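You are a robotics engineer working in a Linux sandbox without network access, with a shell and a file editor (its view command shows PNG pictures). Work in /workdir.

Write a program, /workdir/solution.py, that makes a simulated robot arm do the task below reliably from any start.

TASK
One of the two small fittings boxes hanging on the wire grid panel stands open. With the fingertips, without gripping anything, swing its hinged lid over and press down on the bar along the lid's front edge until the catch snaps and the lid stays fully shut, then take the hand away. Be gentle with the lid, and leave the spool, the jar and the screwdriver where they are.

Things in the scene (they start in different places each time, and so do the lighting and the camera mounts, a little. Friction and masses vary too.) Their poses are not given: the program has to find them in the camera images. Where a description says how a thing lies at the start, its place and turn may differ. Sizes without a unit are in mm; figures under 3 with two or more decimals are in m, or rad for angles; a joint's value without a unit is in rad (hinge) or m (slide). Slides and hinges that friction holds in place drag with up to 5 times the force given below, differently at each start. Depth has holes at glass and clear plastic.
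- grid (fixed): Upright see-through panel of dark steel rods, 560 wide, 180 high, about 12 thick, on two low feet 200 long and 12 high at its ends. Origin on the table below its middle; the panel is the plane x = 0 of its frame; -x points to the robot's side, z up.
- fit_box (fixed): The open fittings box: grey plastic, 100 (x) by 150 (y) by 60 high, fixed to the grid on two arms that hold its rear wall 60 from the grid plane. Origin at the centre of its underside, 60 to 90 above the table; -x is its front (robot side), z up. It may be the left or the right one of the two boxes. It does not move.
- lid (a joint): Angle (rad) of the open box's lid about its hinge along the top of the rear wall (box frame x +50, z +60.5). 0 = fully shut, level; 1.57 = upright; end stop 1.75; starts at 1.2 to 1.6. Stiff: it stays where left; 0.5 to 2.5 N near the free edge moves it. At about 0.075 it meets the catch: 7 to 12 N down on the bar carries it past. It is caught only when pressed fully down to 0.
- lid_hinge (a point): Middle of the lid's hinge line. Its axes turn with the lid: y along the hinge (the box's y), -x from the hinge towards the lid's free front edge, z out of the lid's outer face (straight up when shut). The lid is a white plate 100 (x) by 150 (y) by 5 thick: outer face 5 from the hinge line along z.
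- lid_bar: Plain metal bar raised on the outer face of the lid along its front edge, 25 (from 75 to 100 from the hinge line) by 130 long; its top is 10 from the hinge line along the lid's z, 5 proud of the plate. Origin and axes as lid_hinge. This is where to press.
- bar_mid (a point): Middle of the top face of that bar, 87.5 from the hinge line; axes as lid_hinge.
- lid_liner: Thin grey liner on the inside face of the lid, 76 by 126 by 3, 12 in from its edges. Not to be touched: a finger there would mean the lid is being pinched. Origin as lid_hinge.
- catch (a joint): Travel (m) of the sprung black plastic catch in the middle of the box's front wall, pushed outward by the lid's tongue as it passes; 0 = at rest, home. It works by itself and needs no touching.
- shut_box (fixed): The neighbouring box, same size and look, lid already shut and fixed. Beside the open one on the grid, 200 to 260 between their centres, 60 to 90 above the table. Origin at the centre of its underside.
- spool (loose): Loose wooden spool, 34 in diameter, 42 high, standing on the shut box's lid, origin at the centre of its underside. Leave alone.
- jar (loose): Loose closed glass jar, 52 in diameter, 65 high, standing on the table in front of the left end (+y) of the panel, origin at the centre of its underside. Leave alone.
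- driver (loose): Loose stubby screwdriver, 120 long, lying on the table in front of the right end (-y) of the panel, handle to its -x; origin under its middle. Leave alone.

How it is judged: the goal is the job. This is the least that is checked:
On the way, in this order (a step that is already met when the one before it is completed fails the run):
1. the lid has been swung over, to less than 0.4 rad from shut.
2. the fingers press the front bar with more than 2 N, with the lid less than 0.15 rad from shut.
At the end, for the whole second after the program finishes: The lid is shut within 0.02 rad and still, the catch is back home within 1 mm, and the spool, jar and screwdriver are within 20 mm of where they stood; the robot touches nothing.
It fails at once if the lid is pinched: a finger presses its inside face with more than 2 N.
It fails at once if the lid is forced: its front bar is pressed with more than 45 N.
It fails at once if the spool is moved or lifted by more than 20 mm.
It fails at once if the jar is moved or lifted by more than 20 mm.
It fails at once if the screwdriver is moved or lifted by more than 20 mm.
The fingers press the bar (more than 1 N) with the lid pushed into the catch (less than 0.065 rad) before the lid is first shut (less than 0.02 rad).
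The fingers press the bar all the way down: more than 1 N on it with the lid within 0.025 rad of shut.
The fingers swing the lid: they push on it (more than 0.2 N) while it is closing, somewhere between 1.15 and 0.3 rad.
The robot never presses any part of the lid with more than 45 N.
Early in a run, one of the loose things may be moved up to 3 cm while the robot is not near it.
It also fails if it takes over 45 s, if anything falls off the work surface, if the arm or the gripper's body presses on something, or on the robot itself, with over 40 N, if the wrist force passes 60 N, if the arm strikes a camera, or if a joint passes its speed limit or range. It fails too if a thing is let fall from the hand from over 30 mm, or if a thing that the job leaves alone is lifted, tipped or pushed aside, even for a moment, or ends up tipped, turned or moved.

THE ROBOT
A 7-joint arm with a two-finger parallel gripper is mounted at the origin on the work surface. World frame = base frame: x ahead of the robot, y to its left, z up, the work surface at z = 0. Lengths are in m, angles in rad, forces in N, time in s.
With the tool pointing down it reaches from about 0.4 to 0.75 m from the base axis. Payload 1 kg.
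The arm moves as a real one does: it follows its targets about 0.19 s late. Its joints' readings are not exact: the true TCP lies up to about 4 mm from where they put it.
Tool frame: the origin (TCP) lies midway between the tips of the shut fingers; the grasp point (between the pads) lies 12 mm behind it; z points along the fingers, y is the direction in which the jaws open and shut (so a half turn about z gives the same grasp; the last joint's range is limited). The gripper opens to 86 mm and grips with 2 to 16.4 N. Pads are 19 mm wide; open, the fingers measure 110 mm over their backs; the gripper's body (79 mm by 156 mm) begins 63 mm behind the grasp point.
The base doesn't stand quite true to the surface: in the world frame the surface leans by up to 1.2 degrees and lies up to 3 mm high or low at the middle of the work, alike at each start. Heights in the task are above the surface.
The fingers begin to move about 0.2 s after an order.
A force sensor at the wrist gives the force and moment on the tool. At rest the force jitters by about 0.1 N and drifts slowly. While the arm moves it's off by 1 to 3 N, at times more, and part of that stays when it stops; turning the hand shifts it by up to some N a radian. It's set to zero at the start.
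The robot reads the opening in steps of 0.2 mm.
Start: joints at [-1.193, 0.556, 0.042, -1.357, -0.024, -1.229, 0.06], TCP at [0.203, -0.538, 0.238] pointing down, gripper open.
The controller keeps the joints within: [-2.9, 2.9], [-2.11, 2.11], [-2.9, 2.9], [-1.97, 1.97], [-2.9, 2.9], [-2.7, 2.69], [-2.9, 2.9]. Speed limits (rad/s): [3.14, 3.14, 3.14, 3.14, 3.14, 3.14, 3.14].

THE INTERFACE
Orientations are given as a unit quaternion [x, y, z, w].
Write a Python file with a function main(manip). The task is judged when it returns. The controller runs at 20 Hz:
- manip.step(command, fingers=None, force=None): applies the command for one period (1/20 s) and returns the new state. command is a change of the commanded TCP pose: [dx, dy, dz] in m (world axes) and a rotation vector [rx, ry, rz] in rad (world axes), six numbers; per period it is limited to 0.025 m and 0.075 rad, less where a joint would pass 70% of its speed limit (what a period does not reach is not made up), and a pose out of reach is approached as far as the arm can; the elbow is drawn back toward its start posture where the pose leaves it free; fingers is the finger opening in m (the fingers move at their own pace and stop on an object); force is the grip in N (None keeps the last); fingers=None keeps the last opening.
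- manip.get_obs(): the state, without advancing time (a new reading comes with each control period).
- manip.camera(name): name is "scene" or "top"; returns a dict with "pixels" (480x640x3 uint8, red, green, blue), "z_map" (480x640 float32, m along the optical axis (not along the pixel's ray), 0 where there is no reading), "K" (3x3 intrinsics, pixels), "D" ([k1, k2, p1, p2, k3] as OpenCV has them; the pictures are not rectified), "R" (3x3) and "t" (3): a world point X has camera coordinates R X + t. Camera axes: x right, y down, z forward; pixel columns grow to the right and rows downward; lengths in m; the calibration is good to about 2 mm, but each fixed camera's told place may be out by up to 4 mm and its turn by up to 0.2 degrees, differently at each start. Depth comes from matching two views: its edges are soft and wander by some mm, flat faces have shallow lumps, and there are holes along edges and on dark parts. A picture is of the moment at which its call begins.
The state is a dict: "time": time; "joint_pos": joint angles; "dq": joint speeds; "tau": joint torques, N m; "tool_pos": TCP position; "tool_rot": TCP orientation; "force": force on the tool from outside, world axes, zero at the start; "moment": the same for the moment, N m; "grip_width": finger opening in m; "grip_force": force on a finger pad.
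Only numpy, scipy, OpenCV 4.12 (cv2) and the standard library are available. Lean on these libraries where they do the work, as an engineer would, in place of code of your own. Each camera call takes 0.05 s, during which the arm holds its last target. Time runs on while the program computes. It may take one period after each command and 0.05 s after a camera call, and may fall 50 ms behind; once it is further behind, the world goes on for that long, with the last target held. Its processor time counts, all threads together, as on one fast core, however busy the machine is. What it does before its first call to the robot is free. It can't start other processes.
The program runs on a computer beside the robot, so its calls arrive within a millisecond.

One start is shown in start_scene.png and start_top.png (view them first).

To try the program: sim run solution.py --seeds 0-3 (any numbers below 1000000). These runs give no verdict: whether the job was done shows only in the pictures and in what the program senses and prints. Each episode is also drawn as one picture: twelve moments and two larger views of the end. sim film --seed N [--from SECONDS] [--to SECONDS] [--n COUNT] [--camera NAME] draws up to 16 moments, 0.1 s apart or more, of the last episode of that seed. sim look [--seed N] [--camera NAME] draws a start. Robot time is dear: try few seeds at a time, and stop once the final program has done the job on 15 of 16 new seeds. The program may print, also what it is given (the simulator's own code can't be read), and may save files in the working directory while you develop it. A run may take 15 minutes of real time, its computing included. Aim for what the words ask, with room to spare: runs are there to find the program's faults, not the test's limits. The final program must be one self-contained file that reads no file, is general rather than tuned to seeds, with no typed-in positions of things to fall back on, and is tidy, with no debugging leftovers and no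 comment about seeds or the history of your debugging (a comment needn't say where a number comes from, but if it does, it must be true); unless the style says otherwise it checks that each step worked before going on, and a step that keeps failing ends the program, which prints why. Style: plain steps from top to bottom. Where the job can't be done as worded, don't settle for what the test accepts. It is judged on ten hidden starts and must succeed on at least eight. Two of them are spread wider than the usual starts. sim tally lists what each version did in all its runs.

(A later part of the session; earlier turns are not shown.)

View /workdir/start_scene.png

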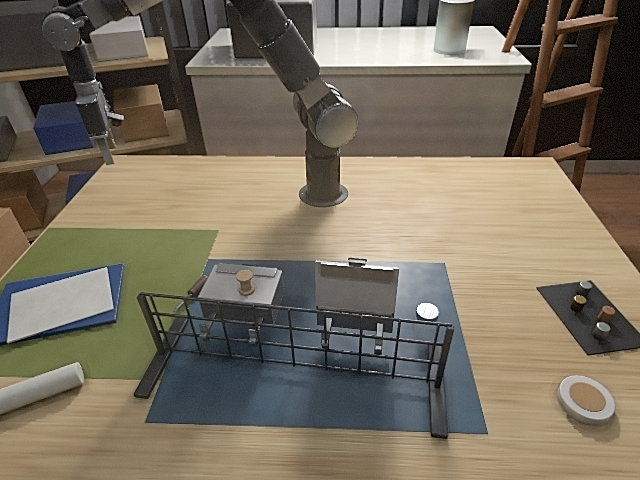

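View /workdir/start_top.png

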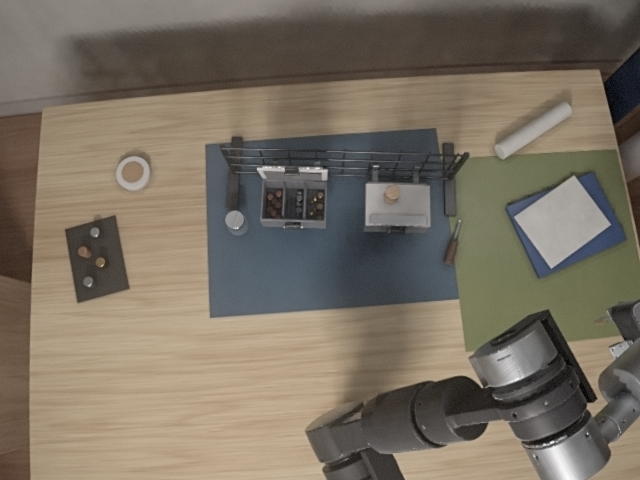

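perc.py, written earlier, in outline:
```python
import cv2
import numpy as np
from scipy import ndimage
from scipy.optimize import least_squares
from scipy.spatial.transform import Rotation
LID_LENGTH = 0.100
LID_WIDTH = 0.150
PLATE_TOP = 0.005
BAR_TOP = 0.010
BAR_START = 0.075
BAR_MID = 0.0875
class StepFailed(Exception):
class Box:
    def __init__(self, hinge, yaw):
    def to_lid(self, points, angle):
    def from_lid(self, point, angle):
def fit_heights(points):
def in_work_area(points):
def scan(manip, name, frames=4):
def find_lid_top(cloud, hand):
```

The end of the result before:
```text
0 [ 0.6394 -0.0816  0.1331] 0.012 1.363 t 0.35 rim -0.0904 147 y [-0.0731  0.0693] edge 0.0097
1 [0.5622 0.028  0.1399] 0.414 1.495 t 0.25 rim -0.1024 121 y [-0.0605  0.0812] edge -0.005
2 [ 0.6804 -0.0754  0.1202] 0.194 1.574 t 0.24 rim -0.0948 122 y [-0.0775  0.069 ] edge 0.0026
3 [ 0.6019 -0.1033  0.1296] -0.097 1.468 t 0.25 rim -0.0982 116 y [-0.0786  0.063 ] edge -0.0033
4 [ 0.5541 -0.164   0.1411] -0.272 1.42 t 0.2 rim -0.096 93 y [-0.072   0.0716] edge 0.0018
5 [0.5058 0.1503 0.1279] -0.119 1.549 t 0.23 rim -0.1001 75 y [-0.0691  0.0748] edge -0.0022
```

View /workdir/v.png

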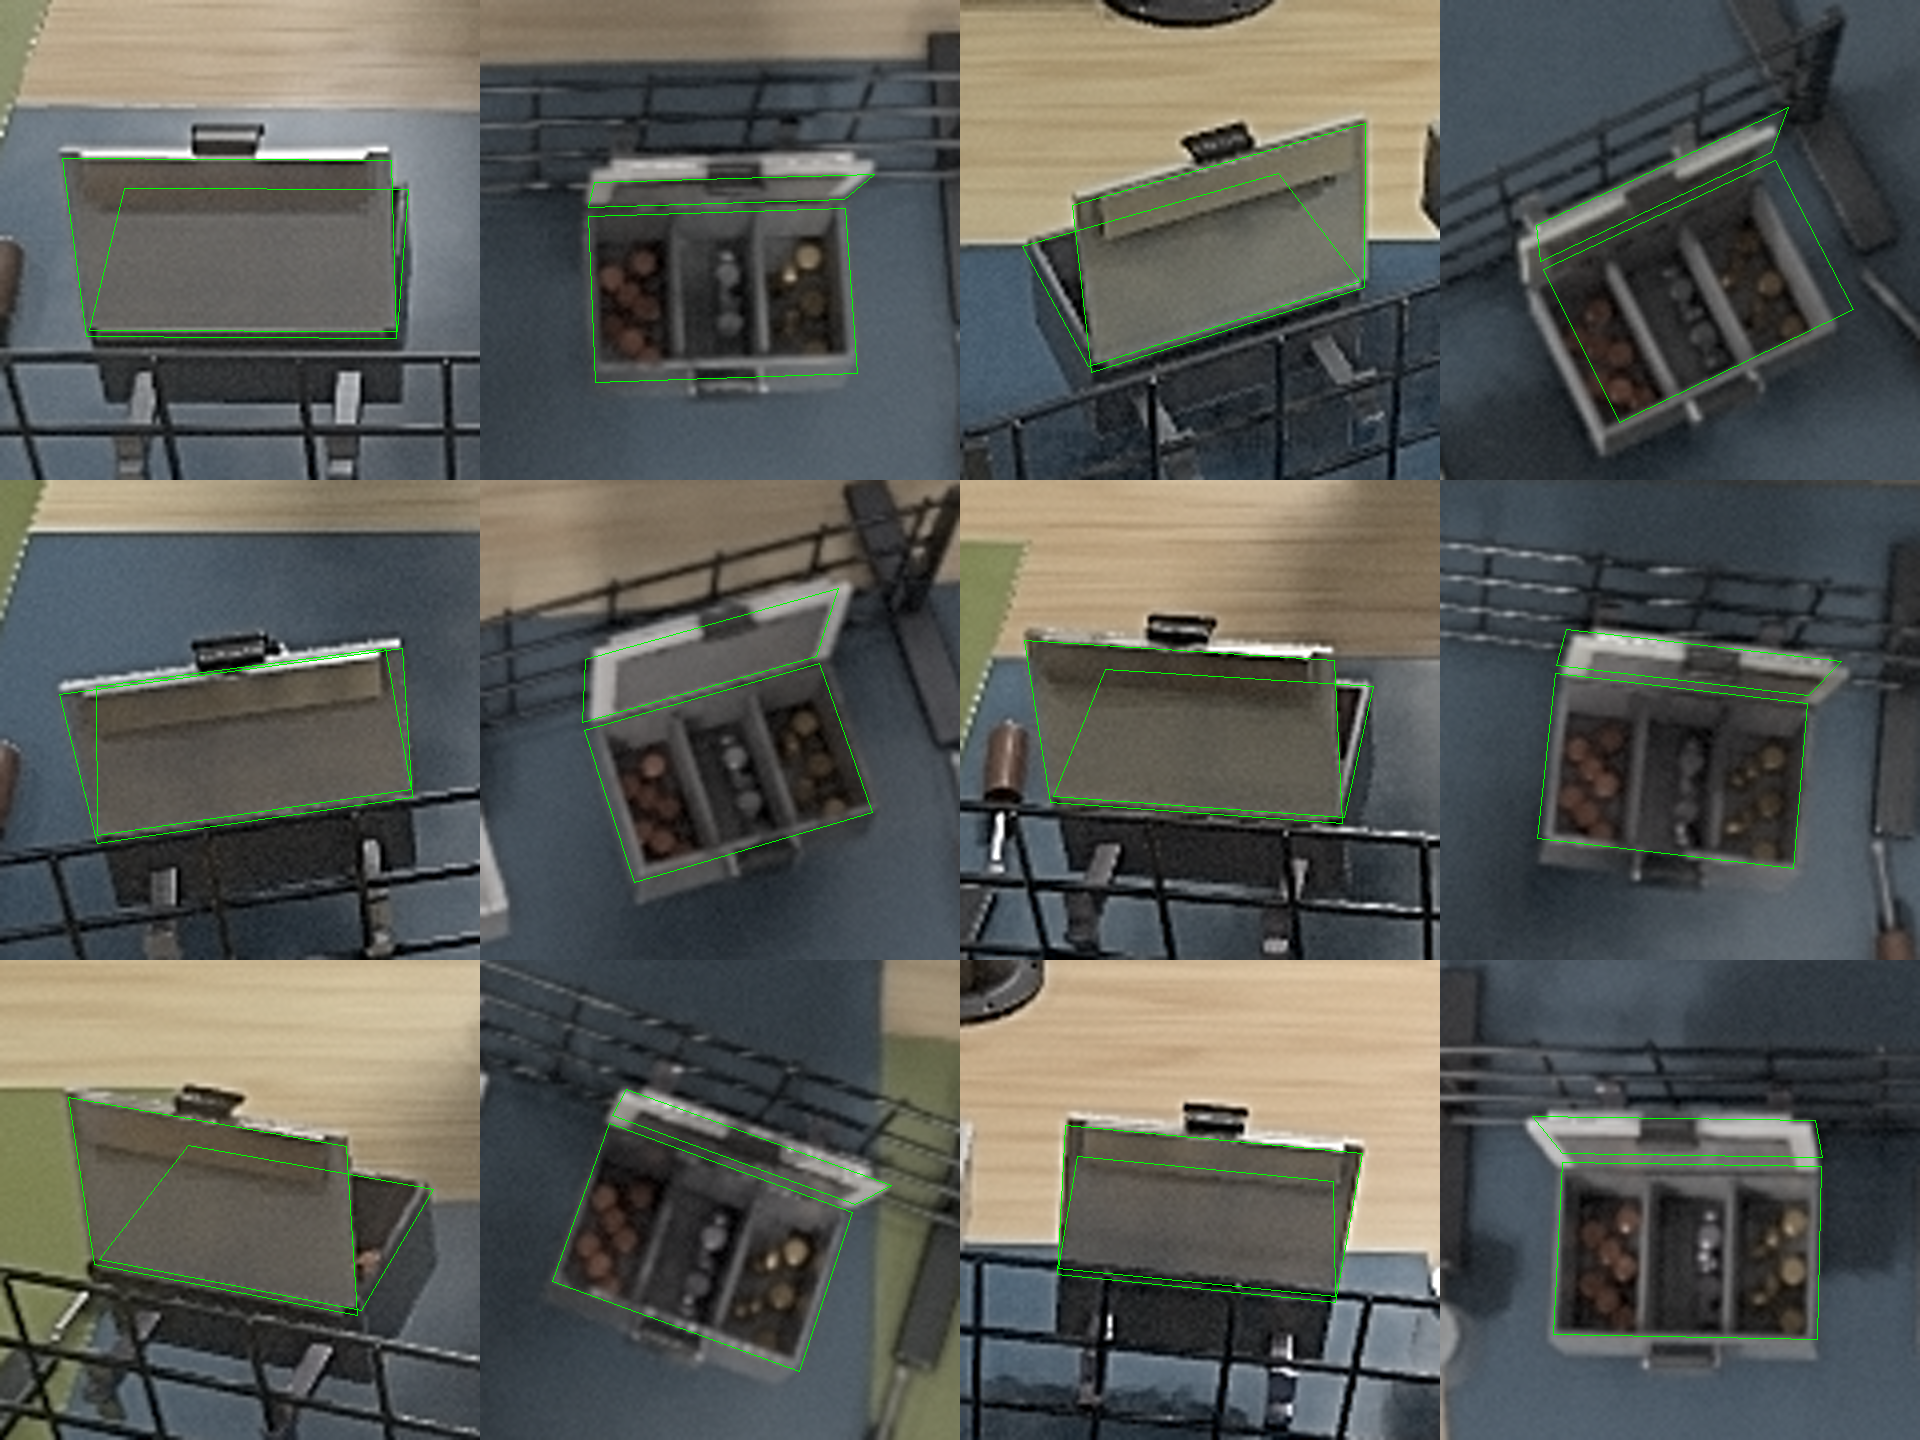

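```bash
cd /workdir; cp perc.py try1.py; cat >> try1.py <<'E'

import pickle
LOG=[]
class Arm:
    def __init__(s,m):
        s.m=m; s.state=m.get_obs(); s.sync(); s.tag=''
    def sync(s):
        s.pos=np.array(s.state['tool_pos']); s.rot=Rotation.from_quat(s.state['tool_rot'])
    def step(s,pos,rot=None):
        rot=s.rot if rot is None else rot
        s.state=s.m.step(np.r_[pos-s.pos,(rot*s.rot.inv()).as_rotvec()],fingers=0.0)
        s.pos,s.rot=np.array(pos),rot
        LOG.append((s.tag,s.pos.copy(),s.state))
    def wait(s,t):
        for _ in range(round(t*20)): s.step(s.pos)
    def move(s,goal,rot=None,speed=.1):
        rot=s.rot if rot is None else rot
        cyl=lambda p:np.array([np.hypot(p[0],p[1]),np.arctan2(p[1],p[0]),p[2]])
        a,b=cyl(s.pos),cyl(goal);r0=s.rot;turn=(rot*r0.inv()).as_rotvec()
        n=int(20*max(np.linalg.norm(goal-s.pos)/speed,np.linalg.norm(turn)/.6,.4))
        for u in (1-np.cos(np.linspace(0,np.pi,n+1)[1:]))/2:
            r,th,z=a+u*(b-a); s.step(np.array([r*np.cos(th),r*np.sin(th),z]),Rotation.from_rotvec(u*turn)*r0)
def main(manip):
    arm=Arm(manip);pics={}
    C=scan(manip,'scene');box,a=fit_lid(C,find_lid_top(C,arm.pos))
    T=scan(manip,'top');x,y,z=box.to_lid(T[np.linalg.norm(T-box.hinge,axis=-1)<.16],0).T
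    k=(abs(y)>.028)&(abs(y)<.06)&(abs(x+.1)<.025)&(abs(z)<.025)
    box.hinge=box.from_lid([(np.median(x[k])+.0985)/2,0,0],0)
    print(box.hinge,box.yaw,a)
    down=box.rot*Rotation.from_euler('x',np.pi)
    tip=lambda an,gap=0: box.from_lid([-BAR_MID,0,BAR_TOP+gap],an)+box.rot.apply([.007*np.sin(an),0,0])
    p=tip(a)+box.rot.apply([.02,0,0])
    arm.tag='go';arm.move(arm.pos+[0,0,.05]);arm.move(p+[0,0,.045],down,.25);arm.wait(.5);print('err',arm.state['tool_pos']-arm.pos)
    arm.sync();arm.move(p,down,.05);arm.wait(.5);print('err',arm.state['tool_pos']-arm.pos,arm.state['joint_pos'])
    pics['behind']=manip.camera('scene')
    arm.tag='swing';arm.move(tip(a),speed=.03)
    for an in np.linspace(a,.22,70): arm.step(tip(an))
    arm.move(arm.pos+[0,0,.004]);arm.wait(.5)
    f0=arm.state['force'].copy();arm.tag='press'
    arm.move(np.r_[tip(0)[:2],arm.pos[2]])
    for i in range(200):
        arm.step(arm.pos-[0,0,.0002])
        if arm.state['force'][2]-f0[2]>20: break
    arm.wait(.5);pics['press']=manip.camera('scene')
    arm.tag='up';arm.move(arm.pos+[0,0,.08]);arm.wait(.4)
    pics['end']=[manip.camera('scene') for _ in range(4)]
    pickle.dump((LOG,pics,box.hinge,box.yaw),open('/workdir/data/r%d.pkl'%(box.hinge[0]*100),'wb'))
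E
sim run try1.py --seeds 2; sim run try1.py --seeds 5; ls data pics
cat > lg.py <<'E'
import pickle,sys,numpy as np
from perc import *
np.set_printoptions(precision=1,suppress=True,linewidth=200)
L,p,h,yaw=pickle.load(open(sys.argv[1],'rb'));b=Box(h,yaw)
for i,(t,c,s) in enumerate(L):
    if i%(2 if t=='press' else 8 if t=='go' else 4)==0: print(t,'%.2f'%s['time'],b.to_lid(c,0)*1e3,b.to_lid(s['tool_pos'],0)*1e3,b.rot.inv().apply(s['force']),s['moment']*10,'%.2f'%s['joint_pos'][3])
E
for f in data/r*.pkl; do python3 lg.py $f; done
```

```text
seed 2: ran (20.88 s, 0.08 s of it while the program computed)
  peaks (forces smoothed over 0.04 s; joint_speed as a share of its limit): {'wrist_N': 26.63, 'joint_speed': 0.18}
  printed:
    [ 0.68232317 -0.07521326  0.12057273] 0.19211314904099258 1.572076633886078
    err [ 0.00046905 -0.00416276  0.003079  ]
    err [-0.00094506  0.00073188 -0.00094602] [-0.17116437  0.89632605  0.30704105 -0.79083632 -0.23895627 -1.4833707
     -0.14685211]
seed 2 drawn, picture: /workdir/pics/film_7_2.png
1 run
seed 5: ran (20.33 s, 0.08 s of it while the program computed)
  peaks (forces smoothed over 0.04 s; joint_speed as a share of its limit): {'wrist_N': 27.1, 'joint_speed': 0.21}
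  printed:
    [0.50518452 0.15018536 0.12786117] -0.12011087081565501 1.5460749085785324
    err [-0.00081269 -0.00451446  0.00341635]
    err [-0.00028097  0.00040744 -0.00145268] [ 0.2100262   0.52246656  0.15224165 -1.48252464 -0.08196054 -1.14531658
      0.49531494]
seed 5 drawn, picture: /workdir/pics/film_8_5.png
1 run
data:
r50.pkl
r68.pkl
s0.pkl
s1.pkl
s2.pkl
s3.pkl
s4.pkl
s5.pkl

pics:
film_7_2.png
film_8_5.png
go 0.53 [-218.4 -715.8  109.1] [-218.2 -715.7  107.6] [ 0.   0.3 -0.1] [ 0.1 -0.2  0.1] -1.37
go 0.93 [-218.4 -715.8  157.6] [-217.9 -717.9  142.5] [-0.3  0.2  0.5] [ 0.  -0.2 -0.1] -1.30
go 1.33 [-187.  -697.5  156.5] [-209.6 -714.4  159.4] [-0.7  0.  -0.5] [-0.4  0.5  0. ] -1.27
go 1.73 [-105.5 -635.4  153.5] [-143.5 -672.8  159.4] [-0.  -1.1  0.3] [-0.2  0.2  0.1] -1.28
go 2.13 [  -9.  -520.2  149. ] [ -48.7 -582.   155.7] [-0.2 -0.4  0.3] [-0.3  0.2  0. ] -1.32
go 2.53 [  59.9 -363.   143.9] [  37.  -440.4  150.8] [ 0.3 -1.3  0.2] [-0.2 -0.1  0.1] -1.36
go 2.93 [  78.6 -200.6  138.9] [  78.6 -274.8  145.9] [ 1.6 -1.3 -0.2] [-0.2  0.1  0.2] -1.40
go 3.33 [ 60.2 -74.4 135.1] [  73.3 -128.   141.6] [-0.9 -1.2  1.5] [-0.3  0.3  0.4] -1.43
go 3.73 [ 38.3  -8.3 133. ] [ 48.5 -33.1 138.8] [ 0.  -0.4 -0.9] [-0.5  0.4  0.6] -1.44
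go 4.13 [ 34.8  -0.  132.7] [ 35.9  -4.8 137.4] [-0.7 -1.  -0.2] [-0.6  0.5  0.4] -1.45
go 4.53 [ 34.6  -4.5 134.8] [ 35.1  -4.2 135.9] [-0.6 -1.2  0.3] [-0.4  0.3  0.5] -1.44
go 4.93 [ 34.7  -2.1 109.9] [ 38.3  -1.3 124.8] [-1.  -0.9  0.3] [-0.3  0.5  0.5] -1.44
go 5.33 [34.8 -0.  88.1] [36.1  0.5 94.4] [-0.2 -1.1 -0.7] [-0.5  0.1  0.2] -1.48
go 5.73 [34.8 -0.  87.7] [35.4  0.7 87. ] [-0.  -1.2  0.1] [-0.6  0.1  0.3] -1.48
swing 5.98 [34.5  0.  87.7] [34.   0.2 85.8] [-0.5 -1.1  0.1] [-0.3  0.3  0.5] -1.48
swing 6.18 [28.4  0.1 87.7] [34.4  0.7 86.4] [-0.2 -1.5 -0.1] [-0.5  0.1  0.5] -1.48
swing 6.38 [19.1  0.  87.7] [29.1  1.6 84.7] [-0.6 -1.  -0.7] [-0.6  0.3  0.4] -1.49
swing 6.58 [14.8 -0.  87.7] [20.3  1.5 86.8] [-0.5 -1.3  0. ] [-0.6  0.4  0.5] -1.52
swing 6.78 [ 9.7  0.  88. ] [18.   1.4 87.4] [ 2.8 -0.9 -2. ] [-0.5 -6.1  0.2] -1.53
swing 6.98 [ 2.9  0.  88. ] [13.   1.4 87.8] [ 4.7 -0.5 -3.9] [ -0.6 -10.2   0.4] -1.54
swing 7.18 [-3.9  0.  87.4] [ 6.7  1.4 87.9] [ 4.5 -0.5 -3.6] [ -0.7 -10.6   0.6] -1.56
swing 7.38 [-10.8  -0.   86.3] [ 0.1  1.4 87.6] [ 5.6 -0.8 -3.6] [ -0.8 -11.4   0.4] -1.58
swing 7.58 [-17.5  -0.   84.7] [-6.4  1.4 86.7] [ 5.6 -0.9 -3.4] [ -1.  -11.6   0.3] -1.60
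swing 7.78 [-24.2  -0.   82.6] [-12.7   1.4  85.4] [ 5.7 -0.7 -2.7] [ -1.  -11.5   0.3] -1.62
swing 7.98 [-30.7   0.   80.1] [-19.    1.4  83.6] [ 5.7 -0.5 -2.4] [ -0.9 -11.9   0.4] -1.64
swing 8.18 [-37.  -0.  77.] [-25.2   1.4  81.3] [ 5.9 -1.  -1.6] [ -1.3 -11.8   0.4] -1.65
swing 8.38 [-43.2  -0.   73.5] [-31.3   1.4  78.5] [ 5.9 -0.9 -1.8] [ -1.5 -11.9   0.4] -1.67
swing 8.58 [-49.    0.   69.5] [-37.2   1.4  75.2] [ 6.1 -0.5 -0.7] [ -1.6 -11.8   0.3] -1.69
swing 8.78 [-54.6  -0.   65.2] [-42.8   1.4  71.4] [ 5.9 -1.1 -0. ] [ -1.9 -11.5   0.5] -1.71
swing 8.98 [-59.8  -0.   60.5] [-48.2   1.4  67.3] [ 5.5 -1.4  0.4] [ -2.  -11.4   0.3] -1.73
swing 9.18 [-64.7   0.   55.4] [-53.3   1.4  62.7] [ 5.6 -1.1  1.1] [ -1.9 -11.3   0.4] -1.75
swing 9.38 [-69.3   0.   49.9] [-58.1   1.4  57.8] [ 5.1 -1.1  1.2] [ -2.1 -10.7   0.5] -1.77
swing 9.58 [-73.4  -0.   44.2] [-62.5   1.5  53.1] [ 4.6 -1.5  1.7] [ -2.3 -10.2   0.5] -1.79
swing 9.78 [-77.   -0.   38.2] [-66.4   1.6  48.7] [ 5.4 -2.   2. ] [-2.5 -9.8  0.5] -1.80
swing 9.98 [-80.2  -0.   32. ] [-69.7   1.7  44.6] [ 4.7 -1.8  2.2] [-2.9 -9.3  0.5] -1.82
swing 10.18 [-81.7  -0.   29.4] [-72.7   1.8  38.6] [ 4.8 -1.4  2.7] [-2.7 -8.9  0.4] -1.83
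swing 10.38 [-81.7  -0.   32.3] [-76.2   2.   34.7] [ 4.1 -1.5  2.5] [-2.3 -8.4  0.5] -1.84
swing 10.58 [-81.7  -0.   32.9] [-79.2   2.   33.2] [ 4.  -0.9  2.5] [-0.9 -7.9  0.3] -1.84
swing 10.78 [-81.7  -0.   32.9] [-80.7   1.7  32.4] [ 4.1 -0.1  2.9] [ 0.8 -7.8  0.3] -1.84
swing 10.98 [-81.7  -0.   32.9] [-81.4   1.4  32. ] [3.5 0.7 3.1] [ 2.1 -7.3  0.2] -1.84
press 11.08 [-82.5   0.   32.9] [-81.7   1.3  31.9] [3.5 1.  3.1] [ 2.6 -7.1  0.1] -1.84
press 11.18 [-84.6   0.   32.9] [-81.9   1.1  31.9] [3.4 0.8 2.6] [ 2.6 -7.   0.2] -1.84
press 11.28 [-86.6   0.   32.9] [-82.3   1.   32. ] [3.3 0.4 2.5] [ 1.5 -6.8  0.2] -1.84
press 11.38 [-87.5   0.   32.9] [-83.1   0.8  31.7] [3.9 0.1 2.8] [ 0.5 -7.8  0.3] -1.84
press 11.48 [-87.5   0.   32.5] [-85.5   0.3  30.5] [ 3.2 -0.3  2.7] [ 0.1 -7.3  0.3] -1.84
press 11.58 [-87.5   0.   32.1] [-86.9   0.1  30.3] [ 2.7 -0.3  2.4] [-0.1 -6.1  0.2] -1.85
press 11.68 [-87.5   0.   31.7] [-87.7   0.   30.4] [ 2.  -1.   2.4] [-0.6 -5.1  0.2] -1.85
press 11.78 [-87.5   0.   31.3] [-87.7   0.   30.5] [ 1.4 -1.3  1.6] [-1.3 -4.   0.6] -1.85
press 11.88 [-87.5   0.   30.9] [-87.7   0.   30.4] [ 1.1 -1.6  2.3] [-1.6 -3.1  0.6] -1.85
press 11.98 [-87.5   0.   30.5] [-87.7   0.   30.4] [ 0.6 -1.8  2.5] [-2.  -1.7  0.5] -1.85
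press 12.08 [-87.5   0.   30.1] [-87.6   0.1  30.4] [ 0.2 -2.   2.8] [-2.6 -0.5  0.6] -1.85
press 12.18 [-87.5   0.   29.7] [-87.6   0.1  30.4] [-0.3 -2.6  3.3] [-3.1  0.7  0.6] -1.85
press 12.28 [-87.5   0.   29.3] [-87.6   0.1  30.4] [-0.9 -2.9  3.6] [-3.5  1.9  0.5] -1.85
press 12.38 [-87.5   0.   28.9] [-87.6   0.1  30.4] [-1.5 -3.3  4.2] [-4.2  3.1  0.5] -1.85
press 12.48 [-87.5   0.   28.5] [-87.6   0.2  30.3] [-2.1 -3.4  4. ] [-4.7  4.3  0.7] -1.85
press 12.58 [-87.5   0.   28.1] [-87.7   0.2  29.7] [-2.7 -3.8  4.4] [-4.9  5.6  0.9] -1.85
press 12.68 [-87.5   0.   27.7] [-87.8   0.3  28.5] [-3.2 -4.2  4.4] [-4.9  6.5  0.8] -1.85
press 12.78 [-87.5   0.   27.3] [-87.6   0.6  27.7] [-3.3 -3.7  4.7] [-4.3  6.8  0.8] -1.85
press 12.88 [-87.5   0.   26.9] [-87.4   0.8  27. ] [-3.7 -3.4  4.6] [-4.   7.1  0.8] -1.85
press 12.98 [-87.5   0.   26.5] [-87.3   1.   26.6] [-3.7 -3.2  4.6] [-3.7  7.2  0.7] -1.85
press 13.08 [-87.5   0.   26.1] [-87.1   1.1  26.2] [-3.5 -3.   4.6] [-3.3  7.3  0.8] -1.85
press 13.18 [-87.5   0.   25.7] [-86.9   1.2  25.8] [-3.8 -3.2  4.3] [-3.2  7.6  0.7] -1.85
press 13.28 [-87.5   0.   25.3] [-86.8   1.3  25.5] [-3.8 -2.9  4.3] [-3.   7.6  0.6] -1.85
press 13.38 [-87.5   0.   24.9] [-86.6   1.4  25.1] [-3.9 -2.8  4.4] [-2.6  7.7  0.7] -1.85
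press 13.48 [-87.5   0.   24.5] [-86.5   1.5  24.8] [-4.  -2.5  4.2] [-2.4  7.9  0.6] -1.85
press 13.58 [-87.5   0.   24.1] [-86.3   1.5  24.5] [-4.2 -2.4  4.3] [-2.   8.2  0.5] -1.85
press 13.68 [-87.5   0.   23.7] [-86.1   1.6  24.2] [-4.1 -2.5  4.4] [-1.7  8.1  0.5] -1.85
press 13.78 [-87.5   0.   23.3] [-86.    1.6  23.8] [-4.  -2.1  4.6] [-1.3  8.2  0.6] -1.85
press 13.88 [-87.5   0.   22.9] [-86.1   1.6  23.3] [-4.  -1.7  4.5] [-0.8  7.7  0.6] -1.85
press 13.98 [-87.5   0.   22.5] [-86.1   1.6  23. ] [-4.1 -1.7  5.6] [-0.3  8.3  0.5] -1.85
press 14.08 [-87.5   0.   22.1] [-86.1   1.6  22.9] [-4.6 -1.7  7.2] [-0.2  9.2  0.4] -1.85
press 14.18 [-87.5   0.   21.7] [-86.2   1.6  22.9] [-5.2 -1.7  9.1] [-0.2 10.2  0.5] -1.85
press 14.28 [-87.5   0.   21.3] [-86.2   1.6  22.8] [-5.4 -1.8 10.4] [-0.2 11.1  0.5] -1.85
press 14.38 [-87.5   0.   20.9] [-86.2   1.6  22.8] [-5.8 -1.7 12.3] [-0.2 12.2  0.6] -1.85
press 14.48 [-87.5   0.   20.5] [-86.2   1.6  22.6] [-6.1 -2.  12.8] [-0.2 12.7  0.6] -1.85
press 14.58 [-87.5   0.   20.1] [-86.3   1.6  21.8] [-5.9 -1.7 11. ] [-0.2 12.   0.6] -1.85
press 14.68 [-87.5   0.   19.7] [-86.5   1.6  21.1] [-5.7 -1.7  9.7] [-0.1 11.4  0.6] -1.85
press 14.78 [-87.5   0.   19.3] [-86.6   1.6  20.4] [-5.4 -1.9  8.7] [-0.1 11.   0.7] -1.85
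press 14.88 [-87.5   0.   18.9] [-86.7   1.6  19.8] [-5.5 -1.6  7.9] [ 0.3 10.7  0.5] -1.86
press 14.98 [-87.5   0.   18.5] [-86.8   1.6  19.2] [-5.4 -1.4  7.2] [ 0.1 10.4  0.6] -1.86
press 15.08 [-87.5   0.   18.1] [-86.9   1.6  18.6] [-5.3 -1.2  6.3] [ 0.2 10.1  0.6] -1.86
press 15.18 [-87.5   0.   17.7] [-87.    1.6  18. ] [-5.5 -1.2  5.8] [0.4 9.9 0.6] -1.86
press 15.28 [-87.5   0.   17.3] [-87.1   1.6  17.5] [-5.4 -1.3  5.2] [0.4 9.9 0.5] -1.86
press 15.38 [-87.5   0.   16.9] [-87.1   1.6  16.9] [-5.3 -1.2  4.3] [0.6 9.7 0.6] -1.86
press 15.48 [-87.5   0.   16.5] [-86.3   1.6  16.6] [-4.4 -0.7  4. ] [0.8 8.1 0.5] -1.86
press 15.58 [-87.5   0.   16.1] [-86.2   1.6  16.4] [-4.5 -0.9  3.7] [1.  8.  0.5] -1.86
press 15.68 [-87.5   0.   15.7] [-85.6   1.6  16.1] [-3.9 -0.9  3.4] [1.2 7.1 0.4] -1.86
press 15.78 [-87.5   0.   15.3] [-85.5   1.5  15.7] [-3.4 -0.4  3. ] [1.7 6.  0.5] -1.86
press 15.88 [-87.5   0.   14.9] [-85.5   1.5  15.2] [-3.  -0.1  2.6] [2.  5.  0.3] -1.86
press 15.98 [-87.5   0.   14.5] [-85.4   1.5  14.9] [-2.9 -0.4  3.4] [1.7 4.7 0.5] -1.86
press 16.08 [-87.5   0.   14.1] [-85.4   1.5  14.8] [-2.6 -0.3  4.3] [1.5 4.6 0.5] -1.86
press 16.18 [-87.5   0.   13.7] [-85.5   1.5  14.7] [-3.  -0.2  6. ] [1.8 5.  0.5] -1.86
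press 16.28 [-87.5   0.   13.3] [-85.5   1.5  14.6] [-3.5 -0.2  8.2] [1.9 6.  0.4] -1.86
press 16.38 [-87.5   0.   12.9] [-85.5   1.5  14.6] [-3.9 -0.4  9.9] [1.9 7.1 0.4] -1.86
press 16.48 [-87.5   0.   12.5] [-85.5   1.5  14.6] [-4.2 -0.5 11.6] [1.9 8.1 0.4] -1.86
press 16.58 [-87.5   0.   12.1] [-85.5   1.5  14.5] [-4.6 -0.5 13.3] [1.9 9.  0.4] -1.86
press 16.68 [-87.5   0.   11.7] [-85.5   1.5  14.5] [-5.2 -0.6 15.1] [ 1.8 10.2  0.3] -1.86
press 16.78 [-87.5   0.   11.3] [-85.5   1.5  14.4] [-5.7 -0.6 17. ] [ 1.7 11.   0.5] -1.86
press 16.88 [-87.5   0.   10.9] [-85.5   1.5  14.4] [-6.2 -0.7 18.7] [ 1.7 12.   0.4] -1.86
press 16.98 [-87.5   0.   10.5] [-85.5   1.5  14.4] [-6.7 -0.7 20.6] [ 1.7 13.   0.4] -1.86
press 17.08 [-87.5   0.   10.1] [-85.5   1.5  14.3] [-7.3 -0.9 22.4] [ 1.7 14.2  0.4] -1.86
press 17.18 [-87.5   0.    9.9] [-85.5   1.5  14.3] [-7.8 -0.8 24.2] [ 1.7 15.2  0.4] -1.86
press 17.28 [-87.5   0.    9.9] [-85.5   1.5  14.3] [-8.2 -0.9 25.4] [ 1.8 15.8  0.5] -1.86
press 17.38 [-87.5   0.    9.9] [-85.5   1.5  14.3] [-8.4 -0.9 25.9] [ 1.7 16.1  0.3] -1.86
press 17.48 [-87.5   0.    9.9] [-85.5   1.5  14.3] [-8.4 -1.  25.9] [ 1.8 16.1  0.2] -1.86
press 17.58 [-87.5   0.    9.9] [-85.5   1.5  14.3] [-8.3 -0.8 26.1] [ 1.8 16.1  0.3] -1.86
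up 17.83 [-87.5   0.   17.5] [-85.5   1.5  14.3] [-8.3 -0.8 25.9] [ 1.7 16.1  0.4] -1.86
up 18.03 [-87.5   0.   45.7] [-88.5  -0.4  15.7] [-0.6 -0.4 -0.2] [-0.3  0.5  0.5] -1.86
up 18.23 [-87.5   0.   76.6] [-88.8  -0.8  42.8] [-0.9 -1.2 -0.2] [-0.5  0.1  0.4] -1.82
up 18.43 [-87.5   0.   89.9] [-88.1  -0.4  70.9] [ 0.2 -0.9  0.4] [-0.3  0.1  0.3] -1.79
up 18.63 [-87.5   0.   89.9] [-87.   -0.2  85. ] [-0.9 -1.1  0. ] [-0.6  0.3  0.7] -1.77
up 18.83 [-87.5   0.   89.9] [-86.7  -0.1  88.1] [-0.6 -1.2 -0.1] [-0.6  0.3  0.4] -1.76
go 0.53 [-558.6 -359.   116.1] [-558.4 -359.   114.9] [ 0.3 -0.2  0.1] [-0.  -0.1 -0. ] -1.37
go 0.93 [-558.6 -359.   163.7] [-558.8 -361.5  146.2] [-0.4 -0.5  0. ] [ 0.1 -0.  -0.1] -1.31
go 1.33 [-532.7 -360.   163.6] [-554.4 -363.2  168.1] [-0.7 -0.5 -0.7] [ 0.   0.5 -0. ] -1.26
go 1.73 [-443.6 -354.5  159.3] [-489.5 -362.8  165.3] [-0.4 -0.3 -0.5] [-0.1  0.2  0.1] -1.23
go 2.13 [-308.5 -318.9  152.8] [-371.8 -343.4  158.9] [ 0.1  0.5 -0.4] [-0.  -0.   0.1] -1.16
go 2.53 [-163.7 -238.6  145.5] [-226.8 -283.3  151.4] [0.2 0.1 0.4] [-0.1 -0.1 -0. ] -1.06
go 2.93 [ -48.7 -130.1  138.8] [ -94.8 -183.1  143.7] [ 0.2  1.6 -0.4] [ 0.2 -0.4 -0.1] -0.94
go 3.33 [ 17.1 -36.6 134.2] [ -6.5 -76.5 137.4] [0.9 0.  0.1] [ 0.3 -0.2 -0. ] -0.82
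go 3.73 [ 37.1  -0.  132.5] [ 32.6 -11.2 134.9] [-0.2  0.7 -0. ] [ 0.2 -0.1 -0.1] -0.73
go 4.13 [ 37.1  -0.  132.5] [ 36.6  -5.2 135.7] [0.1 0.6 0.2] [ 0.  -0.1 -0.1] -0.71
go 4.53 [ 36.9  -3.2 124.7] [ 37.3  -3.8 133.9] [-0.3  1.2  0.6] [ 0.1 -0.2 -0. ] -0.70
go 4.93 [37.1 -0.7 95.2] [ 37.3  -1.2 107.9] [-0.3  0.9 -0.1] [ 0.1 -0.1 -0. ] -0.76
go 5.33 [37.1  0.  87.5] [37.1  0.5 88.4] [-0.   0.9 -0.2] [ 0.2 -0.2 -0. ] -0.79
swing 5.78 [36.8 -0.  87.5] [35.9  1.1 86.1] [-0.   1.   0.5] [ 0.1 -0.1 -0.1] -0.79
swing 5.98 [30.7 -0.  87.5] [36.4  0.6 85.9] [-0.1  1.1  0.4] [ 0.2 -0.2  0.1] -0.79
swing 6.18 [21.4 -0.  87.5] [29.7  1.  83.4] [ 0.1  1.3 -0.4] [ 0.1 -0.1 -0. ] -0.83
swing 6.38 [17.1 -0.  87.5] [21.7  1.2 87.4] [-0.2  0.9 -0.3] [ 0.1 -0.1  0. ] -0.87
swing 6.58 [11.9  0.  87.9] [17.4  1.2 87.3] [ 0.4  0.6 -0.4] [ 0.2 -0.3  0.1] -0.89
swing 6.78 [ 5. -0. 88.] [14.6  1.2 87.7] [ 6.  -0.2 -3.6] [  0.5 -11.3  -0.2] -0.92
swing 6.98 [-2.  -0.  87.6] [ 8.4  1.3 88.1] [ 6.2 -0.3 -2.5] [  0.6 -12.3  -0.3] -0.95
swing 7.18 [-9.   0.  86.7] [ 1.7  1.3 88. ] [ 6.  -0.  -2.2] [  0.6 -12.4  -0.2] -0.98
swing 7.38 [-15.9  -0.   85.2] [-4.9  1.4 87.4] [ 6.4  0.3 -2.3] [  0.9 -12.7  -0.2] -1.02
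swing 7.58 [-22.7  -0.   83.2] [-11.5   1.4  86.2] [ 6.7  0.2 -1.4] [  1.4 -12.8  -0.2] -1.05
swing 7.78 [-29.4  -0.   80.6] [-18.1   1.5  84.5] [ 6.   0.9 -1.6] [  2.2 -12.6  -0.3] -1.08
swing 7.98 [-35.9  -0.   77.6] [-24.6   1.5  82.3] [ 6.5  1.  -0.6] [  3.  -12.6  -0.1] -1.11
swing 8.18 [-42.2  -0.   74.1] [-30.9   1.5  79.5] [ 6.5  1.1 -0.4] [  3.8 -12.3  -0.3] -1.14
swing 8.38 [-48.2  -0.   70.2] [-36.9   1.5  76.2] [6.7 1.9 0.1] [  4.6 -12.2  -0.3] -1.17
swing 8.58 [-53.9   0.   65.8] [-42.6   1.6  72.5] [ 6.7  1.8 -0.5] [  4.8 -12.6  -0.2] -1.20
swing 8.78 [-59.3  -0.   61. ] [-48.    1.6  68.3] [6.9 1.8 0.1] [  5.1 -12.6  -0.1] -1.22
swing 8.98 [-64.3  -0.   55.8] [-53.    1.6  63.8] [7.  2.1 0.9] [  5.1 -12.7  -0.2] -1.25
swing 9.18 [-69.   -0.   50.3] [-58.    1.5  58.9] [6.8 2.  1. ] [  5.1 -12.   -0.1] -1.27
swing 9.38 [-73.2   0.   44.5] [-62.6   1.5  53.6] [6.  2.4 2.2] [  5.3 -11.5  -0.1] -1.30
swing 9.58 [-76.9  -0.   38.4] [-66.7   1.3  48. ] [6.2 2.2 2.2] [  5.3 -10.9  -0.2] -1.32
swing 9.78 [-80.2  -0.   32.1] [-70.6   1.2  42.1] [5.5 2.3 2.8] [  5.2 -10.2  -0.3] -1.34
swing 9.98 [-81.7  -0.   29.4] [-73.9   0.9  36.8] [5.3 2.1 3.1] [ 4.9 -9.6 -0.1] -1.35
swing 10.18 [-81.7  -0.   32.3] [-75.5   0.6  35.4] [4.9 1.9 3. ] [ 4.6 -9.  -0.1] -1.36
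swing 10.38 [-81.7  -0.   32.9] [-75.7   0.5  35.4] [5.1 2.3 3. ] [ 4.2 -9.1 -0.2] -1.36
swing 10.58 [-81.7  -0.   32.9] [-76.2   0.4  35.5] [5.3 1.4 2.8] [ 3.9 -9.3 -0.1] -1.36
swing 10.78 [-81.7  -0.   32.9] [-76.5   0.4  35.6] [5.3 1.7 2.9] [ 3.7 -9.3 -0.2] -1.36
press 10.88 [-82.5  -0.   32.9] [-76.6   0.3  35.6] [5.  1.4 2.7] [ 3.7 -9.4 -0.3] -1.36
press 10.98 [-84.6  -0.   32.9] [-76.9   0.3  35.7] [5.1 1.5 2.4] [ 3.1 -8.7 -0.2] -1.36
press 11.08 [-86.6  -0.   32.9] [-78.6  -0.2  36.1] [4.6 1.9 2.9] [ 4.3 -8.1 -0.1] -1.36
press 11.18 [-87.5   0.   32.9] [-81.   -0.4  36. ] [5.2 1.1 3. ] [ 2.6 -9.5 -0.1] -1.37
press 11.28 [-87.5   0.   32.5] [-83.8  -0.6  35.5] [4.6 1.6 3.4] [ 2.7 -8.9 -0.1] -1.37
press 11.38 [-87.5   0.   32.1] [-85.1  -0.6  34.8] [4.8 0.3 2.8] [ 1.8 -9.1 -0.2] -1.38
press 11.48 [-87.5   0.   31.7] [-86.4  -0.6  34.1] [4.6 0.6 2.9] [ 1.4 -8.8 -0.2] -1.38
press 11.58 [-87.5   0.   31.3] [-86.5  -0.5  33.9] [5.  0.  2.5] [ 0.9 -9.2 -0.1] -1.38
press 11.68 [-87.5   0.   30.9] [-86.7  -0.5  33.7] [ 4.5 -0.2  2.8] [ 0.3 -9.1 -0.1] -1.38
press 11.78 [-87.5   0.   30.5] [-87.1  -0.4  33.5] [ 4.7 -0.2  3.1] [ 0.1 -8.7  0. ] -1.38
press 11.88 [-87.5   0.   30.1] [-87.1  -0.4  33.4] [ 4.6 -0.4  3.1] [-0.2 -8.7 -0. ] -1.38
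press 11.98 [-87.5   0.   29.7] [-87.3  -0.4  32.9] [ 4.2 -0.3  3.8] [-0.7 -7.9 -0.1] -1.38
press 12.08 [-87.5   0.   29.3] [-87.8  -0.4  31.2] [ 4.2 -0.6  3.2] [-1.1 -7.8  0. ] -1.38
press 12.18 [-87.5   0.   28.9] [-88.   -0.4  30.2] [ 3.9 -0.7  3.3] [-1.6 -7.1  0. ] -1.38
press 12.28 [-87.5   0.   28.5] [-88.2  -0.4  29.4] [ 3.3 -1.1  3.6] [-2.2 -6.5  0.1] -1.38
press 12.38 [-87.5   0.   28.1] [-88.4  -0.4  28.8] [ 2.9 -1.2  3.7] [-2.6 -5.7  0.1] -1.38
press 12.48 [-87.5   0.   27.7] [-88.5  -0.3  28.3] [ 2.6 -1.6  3.7] [-3.  -5.1  0.1] -1.38
press 12.58 [-87.5   0.   27.3] [-88.6  -0.3  27.9] [ 2.  -1.7  3.7] [-3.4 -4.3  0.2] -1.38
press 12.68 [-87.5   0.   26.9] [-88.7  -0.3  27.4] [ 1.3 -1.7  4.2] [-4.1 -3.4  0.3] -1.38
press 12.78 [-87.5   0.   26.5] [-88.8  -0.3  27. ] [ 1.1 -1.8  4.2] [-4.4 -2.6  0.2] -1.38
press 12.88 [-87.5   0.   26.1] [-88.8  -0.3  26.6] [ 0.4 -1.9  4.4] [-5.  -1.7  0.2] -1.38
press 12.98 [-87.5   0.   25.7] [-88.9  -0.3  26.1] [-0.2 -2.3  4.2] [-5.3 -0.6  0.3] -1.39
press 13.08 [-87.5   0.   25.3] [-89.   -0.3  25.7] [-0.5 -2.3  4.3] [-5.7  0.5  0.2] -1.39
press 13.18 [-87.5   0.   24.9] [-89.1  -0.3  25.3] [-1.3 -2.4  4.5] [-6.3  1.4  0.4] -1.39
press 13.28 [-87.5   0.   24.5] [-89.1  -0.3  24.9] [-1.7 -2.4  4.8] [-6.7  2.5  0.2] -1.39
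press 13.38 [-87.5   0.   24.1] [-89.2  -0.2  24.5] [-2.5 -2.8  4.9] [-7.3  3.7  0.3] -1.39
press 13.48 [-87.5   0.   23.7] [-89.1  -0.1  24. ] [-3.1 -2.6  5.1] [-7.   4.5  0.3] -1.39
press 13.58 [-87.5   0.   23.3] [-88.6   0.4  23.6] [-3.3 -2.5  4.9] [-6.7  4.8  0.5] -1.39
press 13.68 [-87.5   0.   22.9] [-88.3   0.7  23.3] [-3. -2.  5.] [-6.7  5.5  0.2] -1.39
press 13.78 [-87.5   0.   22.5] [-88.1   0.9  22.9] [-3.  -2.1  4.8] [-6.6  5.8  0.4] -1.39
press 13.88 [-87.5   0.   22.1] [-87.9   1.   22.6] [-3.1 -1.6  5.5] [-5.9  6.3  0.3] -1.39
press 13.98 [-87.5   0.   21.7] [-88.    1.   22.6] [-3.4 -1.5  6.4] [-5.6  6.8  0.2] -1.39
press 14.08 [-87.5   0.   21.3] [-88.    1.   22.5] [-3.7 -1.2  7.5] [-5.3  7.5  0.3] -1.39
press 14.18 [-87.5   0.   20.9] [-88.    1.   22.5] [-3.9 -1.   8.4] [-5.1  8.2  0.5] -1.39
press 14.28 [-87.5   0.   20.5] [-88.    1.   22.4] [-4.1 -0.9  9.4] [-4.8  8.7  0.3] -1.39
press 14.38 [-87.5   0.   20.1] [-88.    1.   22.4] [-4.5 -0.7 10.7] [-4.6  9.4  0.4] -1.39
press 14.48 [-87.5   0.   19.7] [-88.    1.   22.4] [-4.8 -0.4 11.7] [-4.2 10.   0.3] -1.39
press 14.58 [-87.5   0.   19.3] [-88.    1.   22.3] [-5.  -0.1 12.6] [-4.1 10.7  0.2] -1.39
press 14.68 [-87.5   0.   18.9] [-88.    1.   22.2] [-5.1 -0.2 12.9] [-3.9 11.2  0.2] -1.39
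press 14.78 [-87.5   0.   18.5] [-88.2   1.   21.2] [-5.2 -0.4 10.7] [-4.5 10.3  0.3] -1.39
press 14.88 [-87.5   0.   18.1] [-88.4   1.   19.9] [-4.8 -0.9  8.5] [-5.3  9.1  0.3] -1.39
press 14.98 [-87.5   0.   17.7] [-88.6   1.   18.9] [-4.7 -1.1  7.6] [-5.5  8.3  0.2] -1.39
press 15.08 [-87.5   0.   17.3] [-88.7   1.   18.1] [-4.6 -1.   6.6] [-5.9  8.   0.2] -1.39
press 15.18 [-87.5   0.   16.9] [-88.8   1.   17.4] [-4.4 -1.1  5.7] [-6.1  7.6  0.2] -1.39
press 15.28 [-87.5   0.   16.5] [-88.9   1.   16.7] [-4.3 -1.4  5.1] [-6.2  7.3  0.2] -1.39
press 15.38 [-87.5   0.   16.1] [-88.3   1.4  16. ] [-3.4 -0.9  4.4] [-5.4  6.2  0.2] -1.39
press 15.48 [-87.5   0.   15.7] [-87.7   1.8  15.7] [-3.3 -0.9  4.6] [-4.7  6.   0.2] -1.39
press 15.58 [-87.5   0.   15.3] [-87.5   1.9  15.3] [-3.3 -0.4  4. ] [-4.   5.8  0.2] -1.39
press 15.68 [-87.5   0.   14.9] [-87.1   2.1  15. ] [-2.8 -0.2  3.7] [-3.5  5.4  0.1] -1.39
press 15.78 [-87.5   0.   14.5] [-87.    2.1  14.7] [-3.   0.4  3.3] [-2.3  5.4  0.1] -1.39
press 15.88 [-87.5   0.   14.1] [-87.1   2.1  14.6] [-2.9  1.   4.2] [-1.3  5.8 -0.1] -1.39
press 15.98 [-87.5   0.   13.7] [-87.1   2.1  14.5] [-3.1  1.5  5.1] [-0.5  6.6 -0.2] -1.39
press 16.08 [-87.5   0.   13.3] [-87.1   2.1  14.3] [-3.7  2.   6.2] [ 0.1  7.2 -0.2] -1.39
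press 16.18 [-87.5   0.   12.9] [-87.1   2.1  14.3] [-3.8  2.1  7.6] [ 0.6  7.7 -0.1] -1.39
press 16.28 [-87.5   0.   12.5] [-87.1   2.1  14.3] [-4.   2.5  8.6] [1.1 8.6 0.1] -1.39
press 16.38 [-87.5   0.   12.1] [-87.1   2.1  14.3] [-4.5  2.9 10. ] [ 1.6  9.  -0. ] -1.39
press 16.48 [-87.5   0.   11.7] [-87.1   2.1  14.2] [-4.6  3.1 11. ] [ 2.1 10.  -0. ] -1.39
press 16.58 [-87.5   0.   11.3] [-87.1   2.1  14.2] [-4.9  3.1 12. ] [ 1.9 10.6 -0.1] -1.39
press 16.68 [-87.5   0.   10.9] [-87.1   2.1  14.2] [-5.4  3.2 12.8] [ 2.2 11.2  0.1] -1.39
press 16.78 [-87.5   0.   10.5] [-87.1   2.1  14.2] [-5.7  3.3 14. ] [ 2.7 11.9 -0.1] -1.39
press 16.88 [-87.5   0.   10.1] [-87.1   2.1  14.1] [-5.9  3.5 15.2] [ 2.9 12.5 -0.1] -1.39
press 16.98 [-87.5   0.    9.7] [-87.1   2.1  14.1] [-6.2  3.9 16.1] [ 3.2 13.3 -0.1] -1.39
press 17.08 [-87.5   0.    9.3] [-87.1   2.   14.1] [-6.5  4.3 17.4] [ 3.6 14.  -0.2] -1.39
press 17.18 [-87.5   0.    8.9] [-87.1   2.   14.1] [-7.   4.3 18.3] [ 3.8 14.8 -0.2] -1.39
press 17.28 [-87.5   0.    8.5] [-87.1   2.   14.1] [-7.2  4.4 19.4] [ 4.2 15.3 -0.2] -1.39
press 17.38 [-87.5   0.    8.1] [-87.1   2.   14. ] [-7.5  4.8 20.4] [ 4.5 16.  -0.2] -1.39
press 17.48 [-87.5   0.    7.7] [-87.1   2.   14. ] [-7.6  5.  21.4] [ 4.8 16.5 -0.1] -1.40
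press 17.58 [-87.5   0.    7.3] [-87.1   2.   14. ] [-8.   5.1 22.7] [ 5.1 17.3 -0.1] -1.40
press 17.68 [-87.5   0.    7.1] [-87.1   2.   14. ] [-8.3  5.4 23.5] [ 5.5 18.1 -0. ] -1.40
press 17.78 [-87.5   0.    7.1] [-87.1   2.   14. ] [-8.6  5.5 24.5] [ 5.8 18.6 -0. ] -1.40
press 17.88 [-87.5   0.    7.1] [-87.1   2.   14. ] [-8.6  5.6 24.6] [ 5.9 18.6 -0.2] -1.40
press 17.98 [-87.5   0.    7.1] [-87.1   2.   14. ] [-8.6  5.7 24.8] [ 5.8 18.7 -0.1] -1.40
press 18.08 [-87.5   0.    7.1] [-87.1   2.   14. ] [-8.4  5.6 24.8] [ 5.9 18.8 -0.1] -1.40
up 18.23 [-87.5   0.    7.8] [-87.1   2.   14. ] [-8.6  5.6 24.9] [ 5.9 18.7 -0.2] -1.40
up 18.43 [-87.5   0.   24.8] [-87.1   2.   14. ] [-6.8  4.9 23.5] [ 5.1 15.2 -0.1] -1.39
up 18.63 [-87.5   0.   54.9] [-91.2   3.6  19. ] [-1.   1.3 -1.9] [ 0.3  0.7 -0.1] -1.39
up 18.83 [-87.5   0.   80.3] [-87.8   2.2  52.7] [ 0.8  0.9 -0.2] [ 0.2 -0.2  0. ] -1.35
up 19.03 [-87.5   0.   87.1] [-87.    2.8  76.9] [-0.2  1.1 -0.1] [ 0.2 -0.1  0.1] -1.32
up 19.23 [-87.5   0.   87.1] [-87.6   1.3  84.8] [ 0.2  0.8 -0.1] [ 0. -0.  0.] -1.31
```

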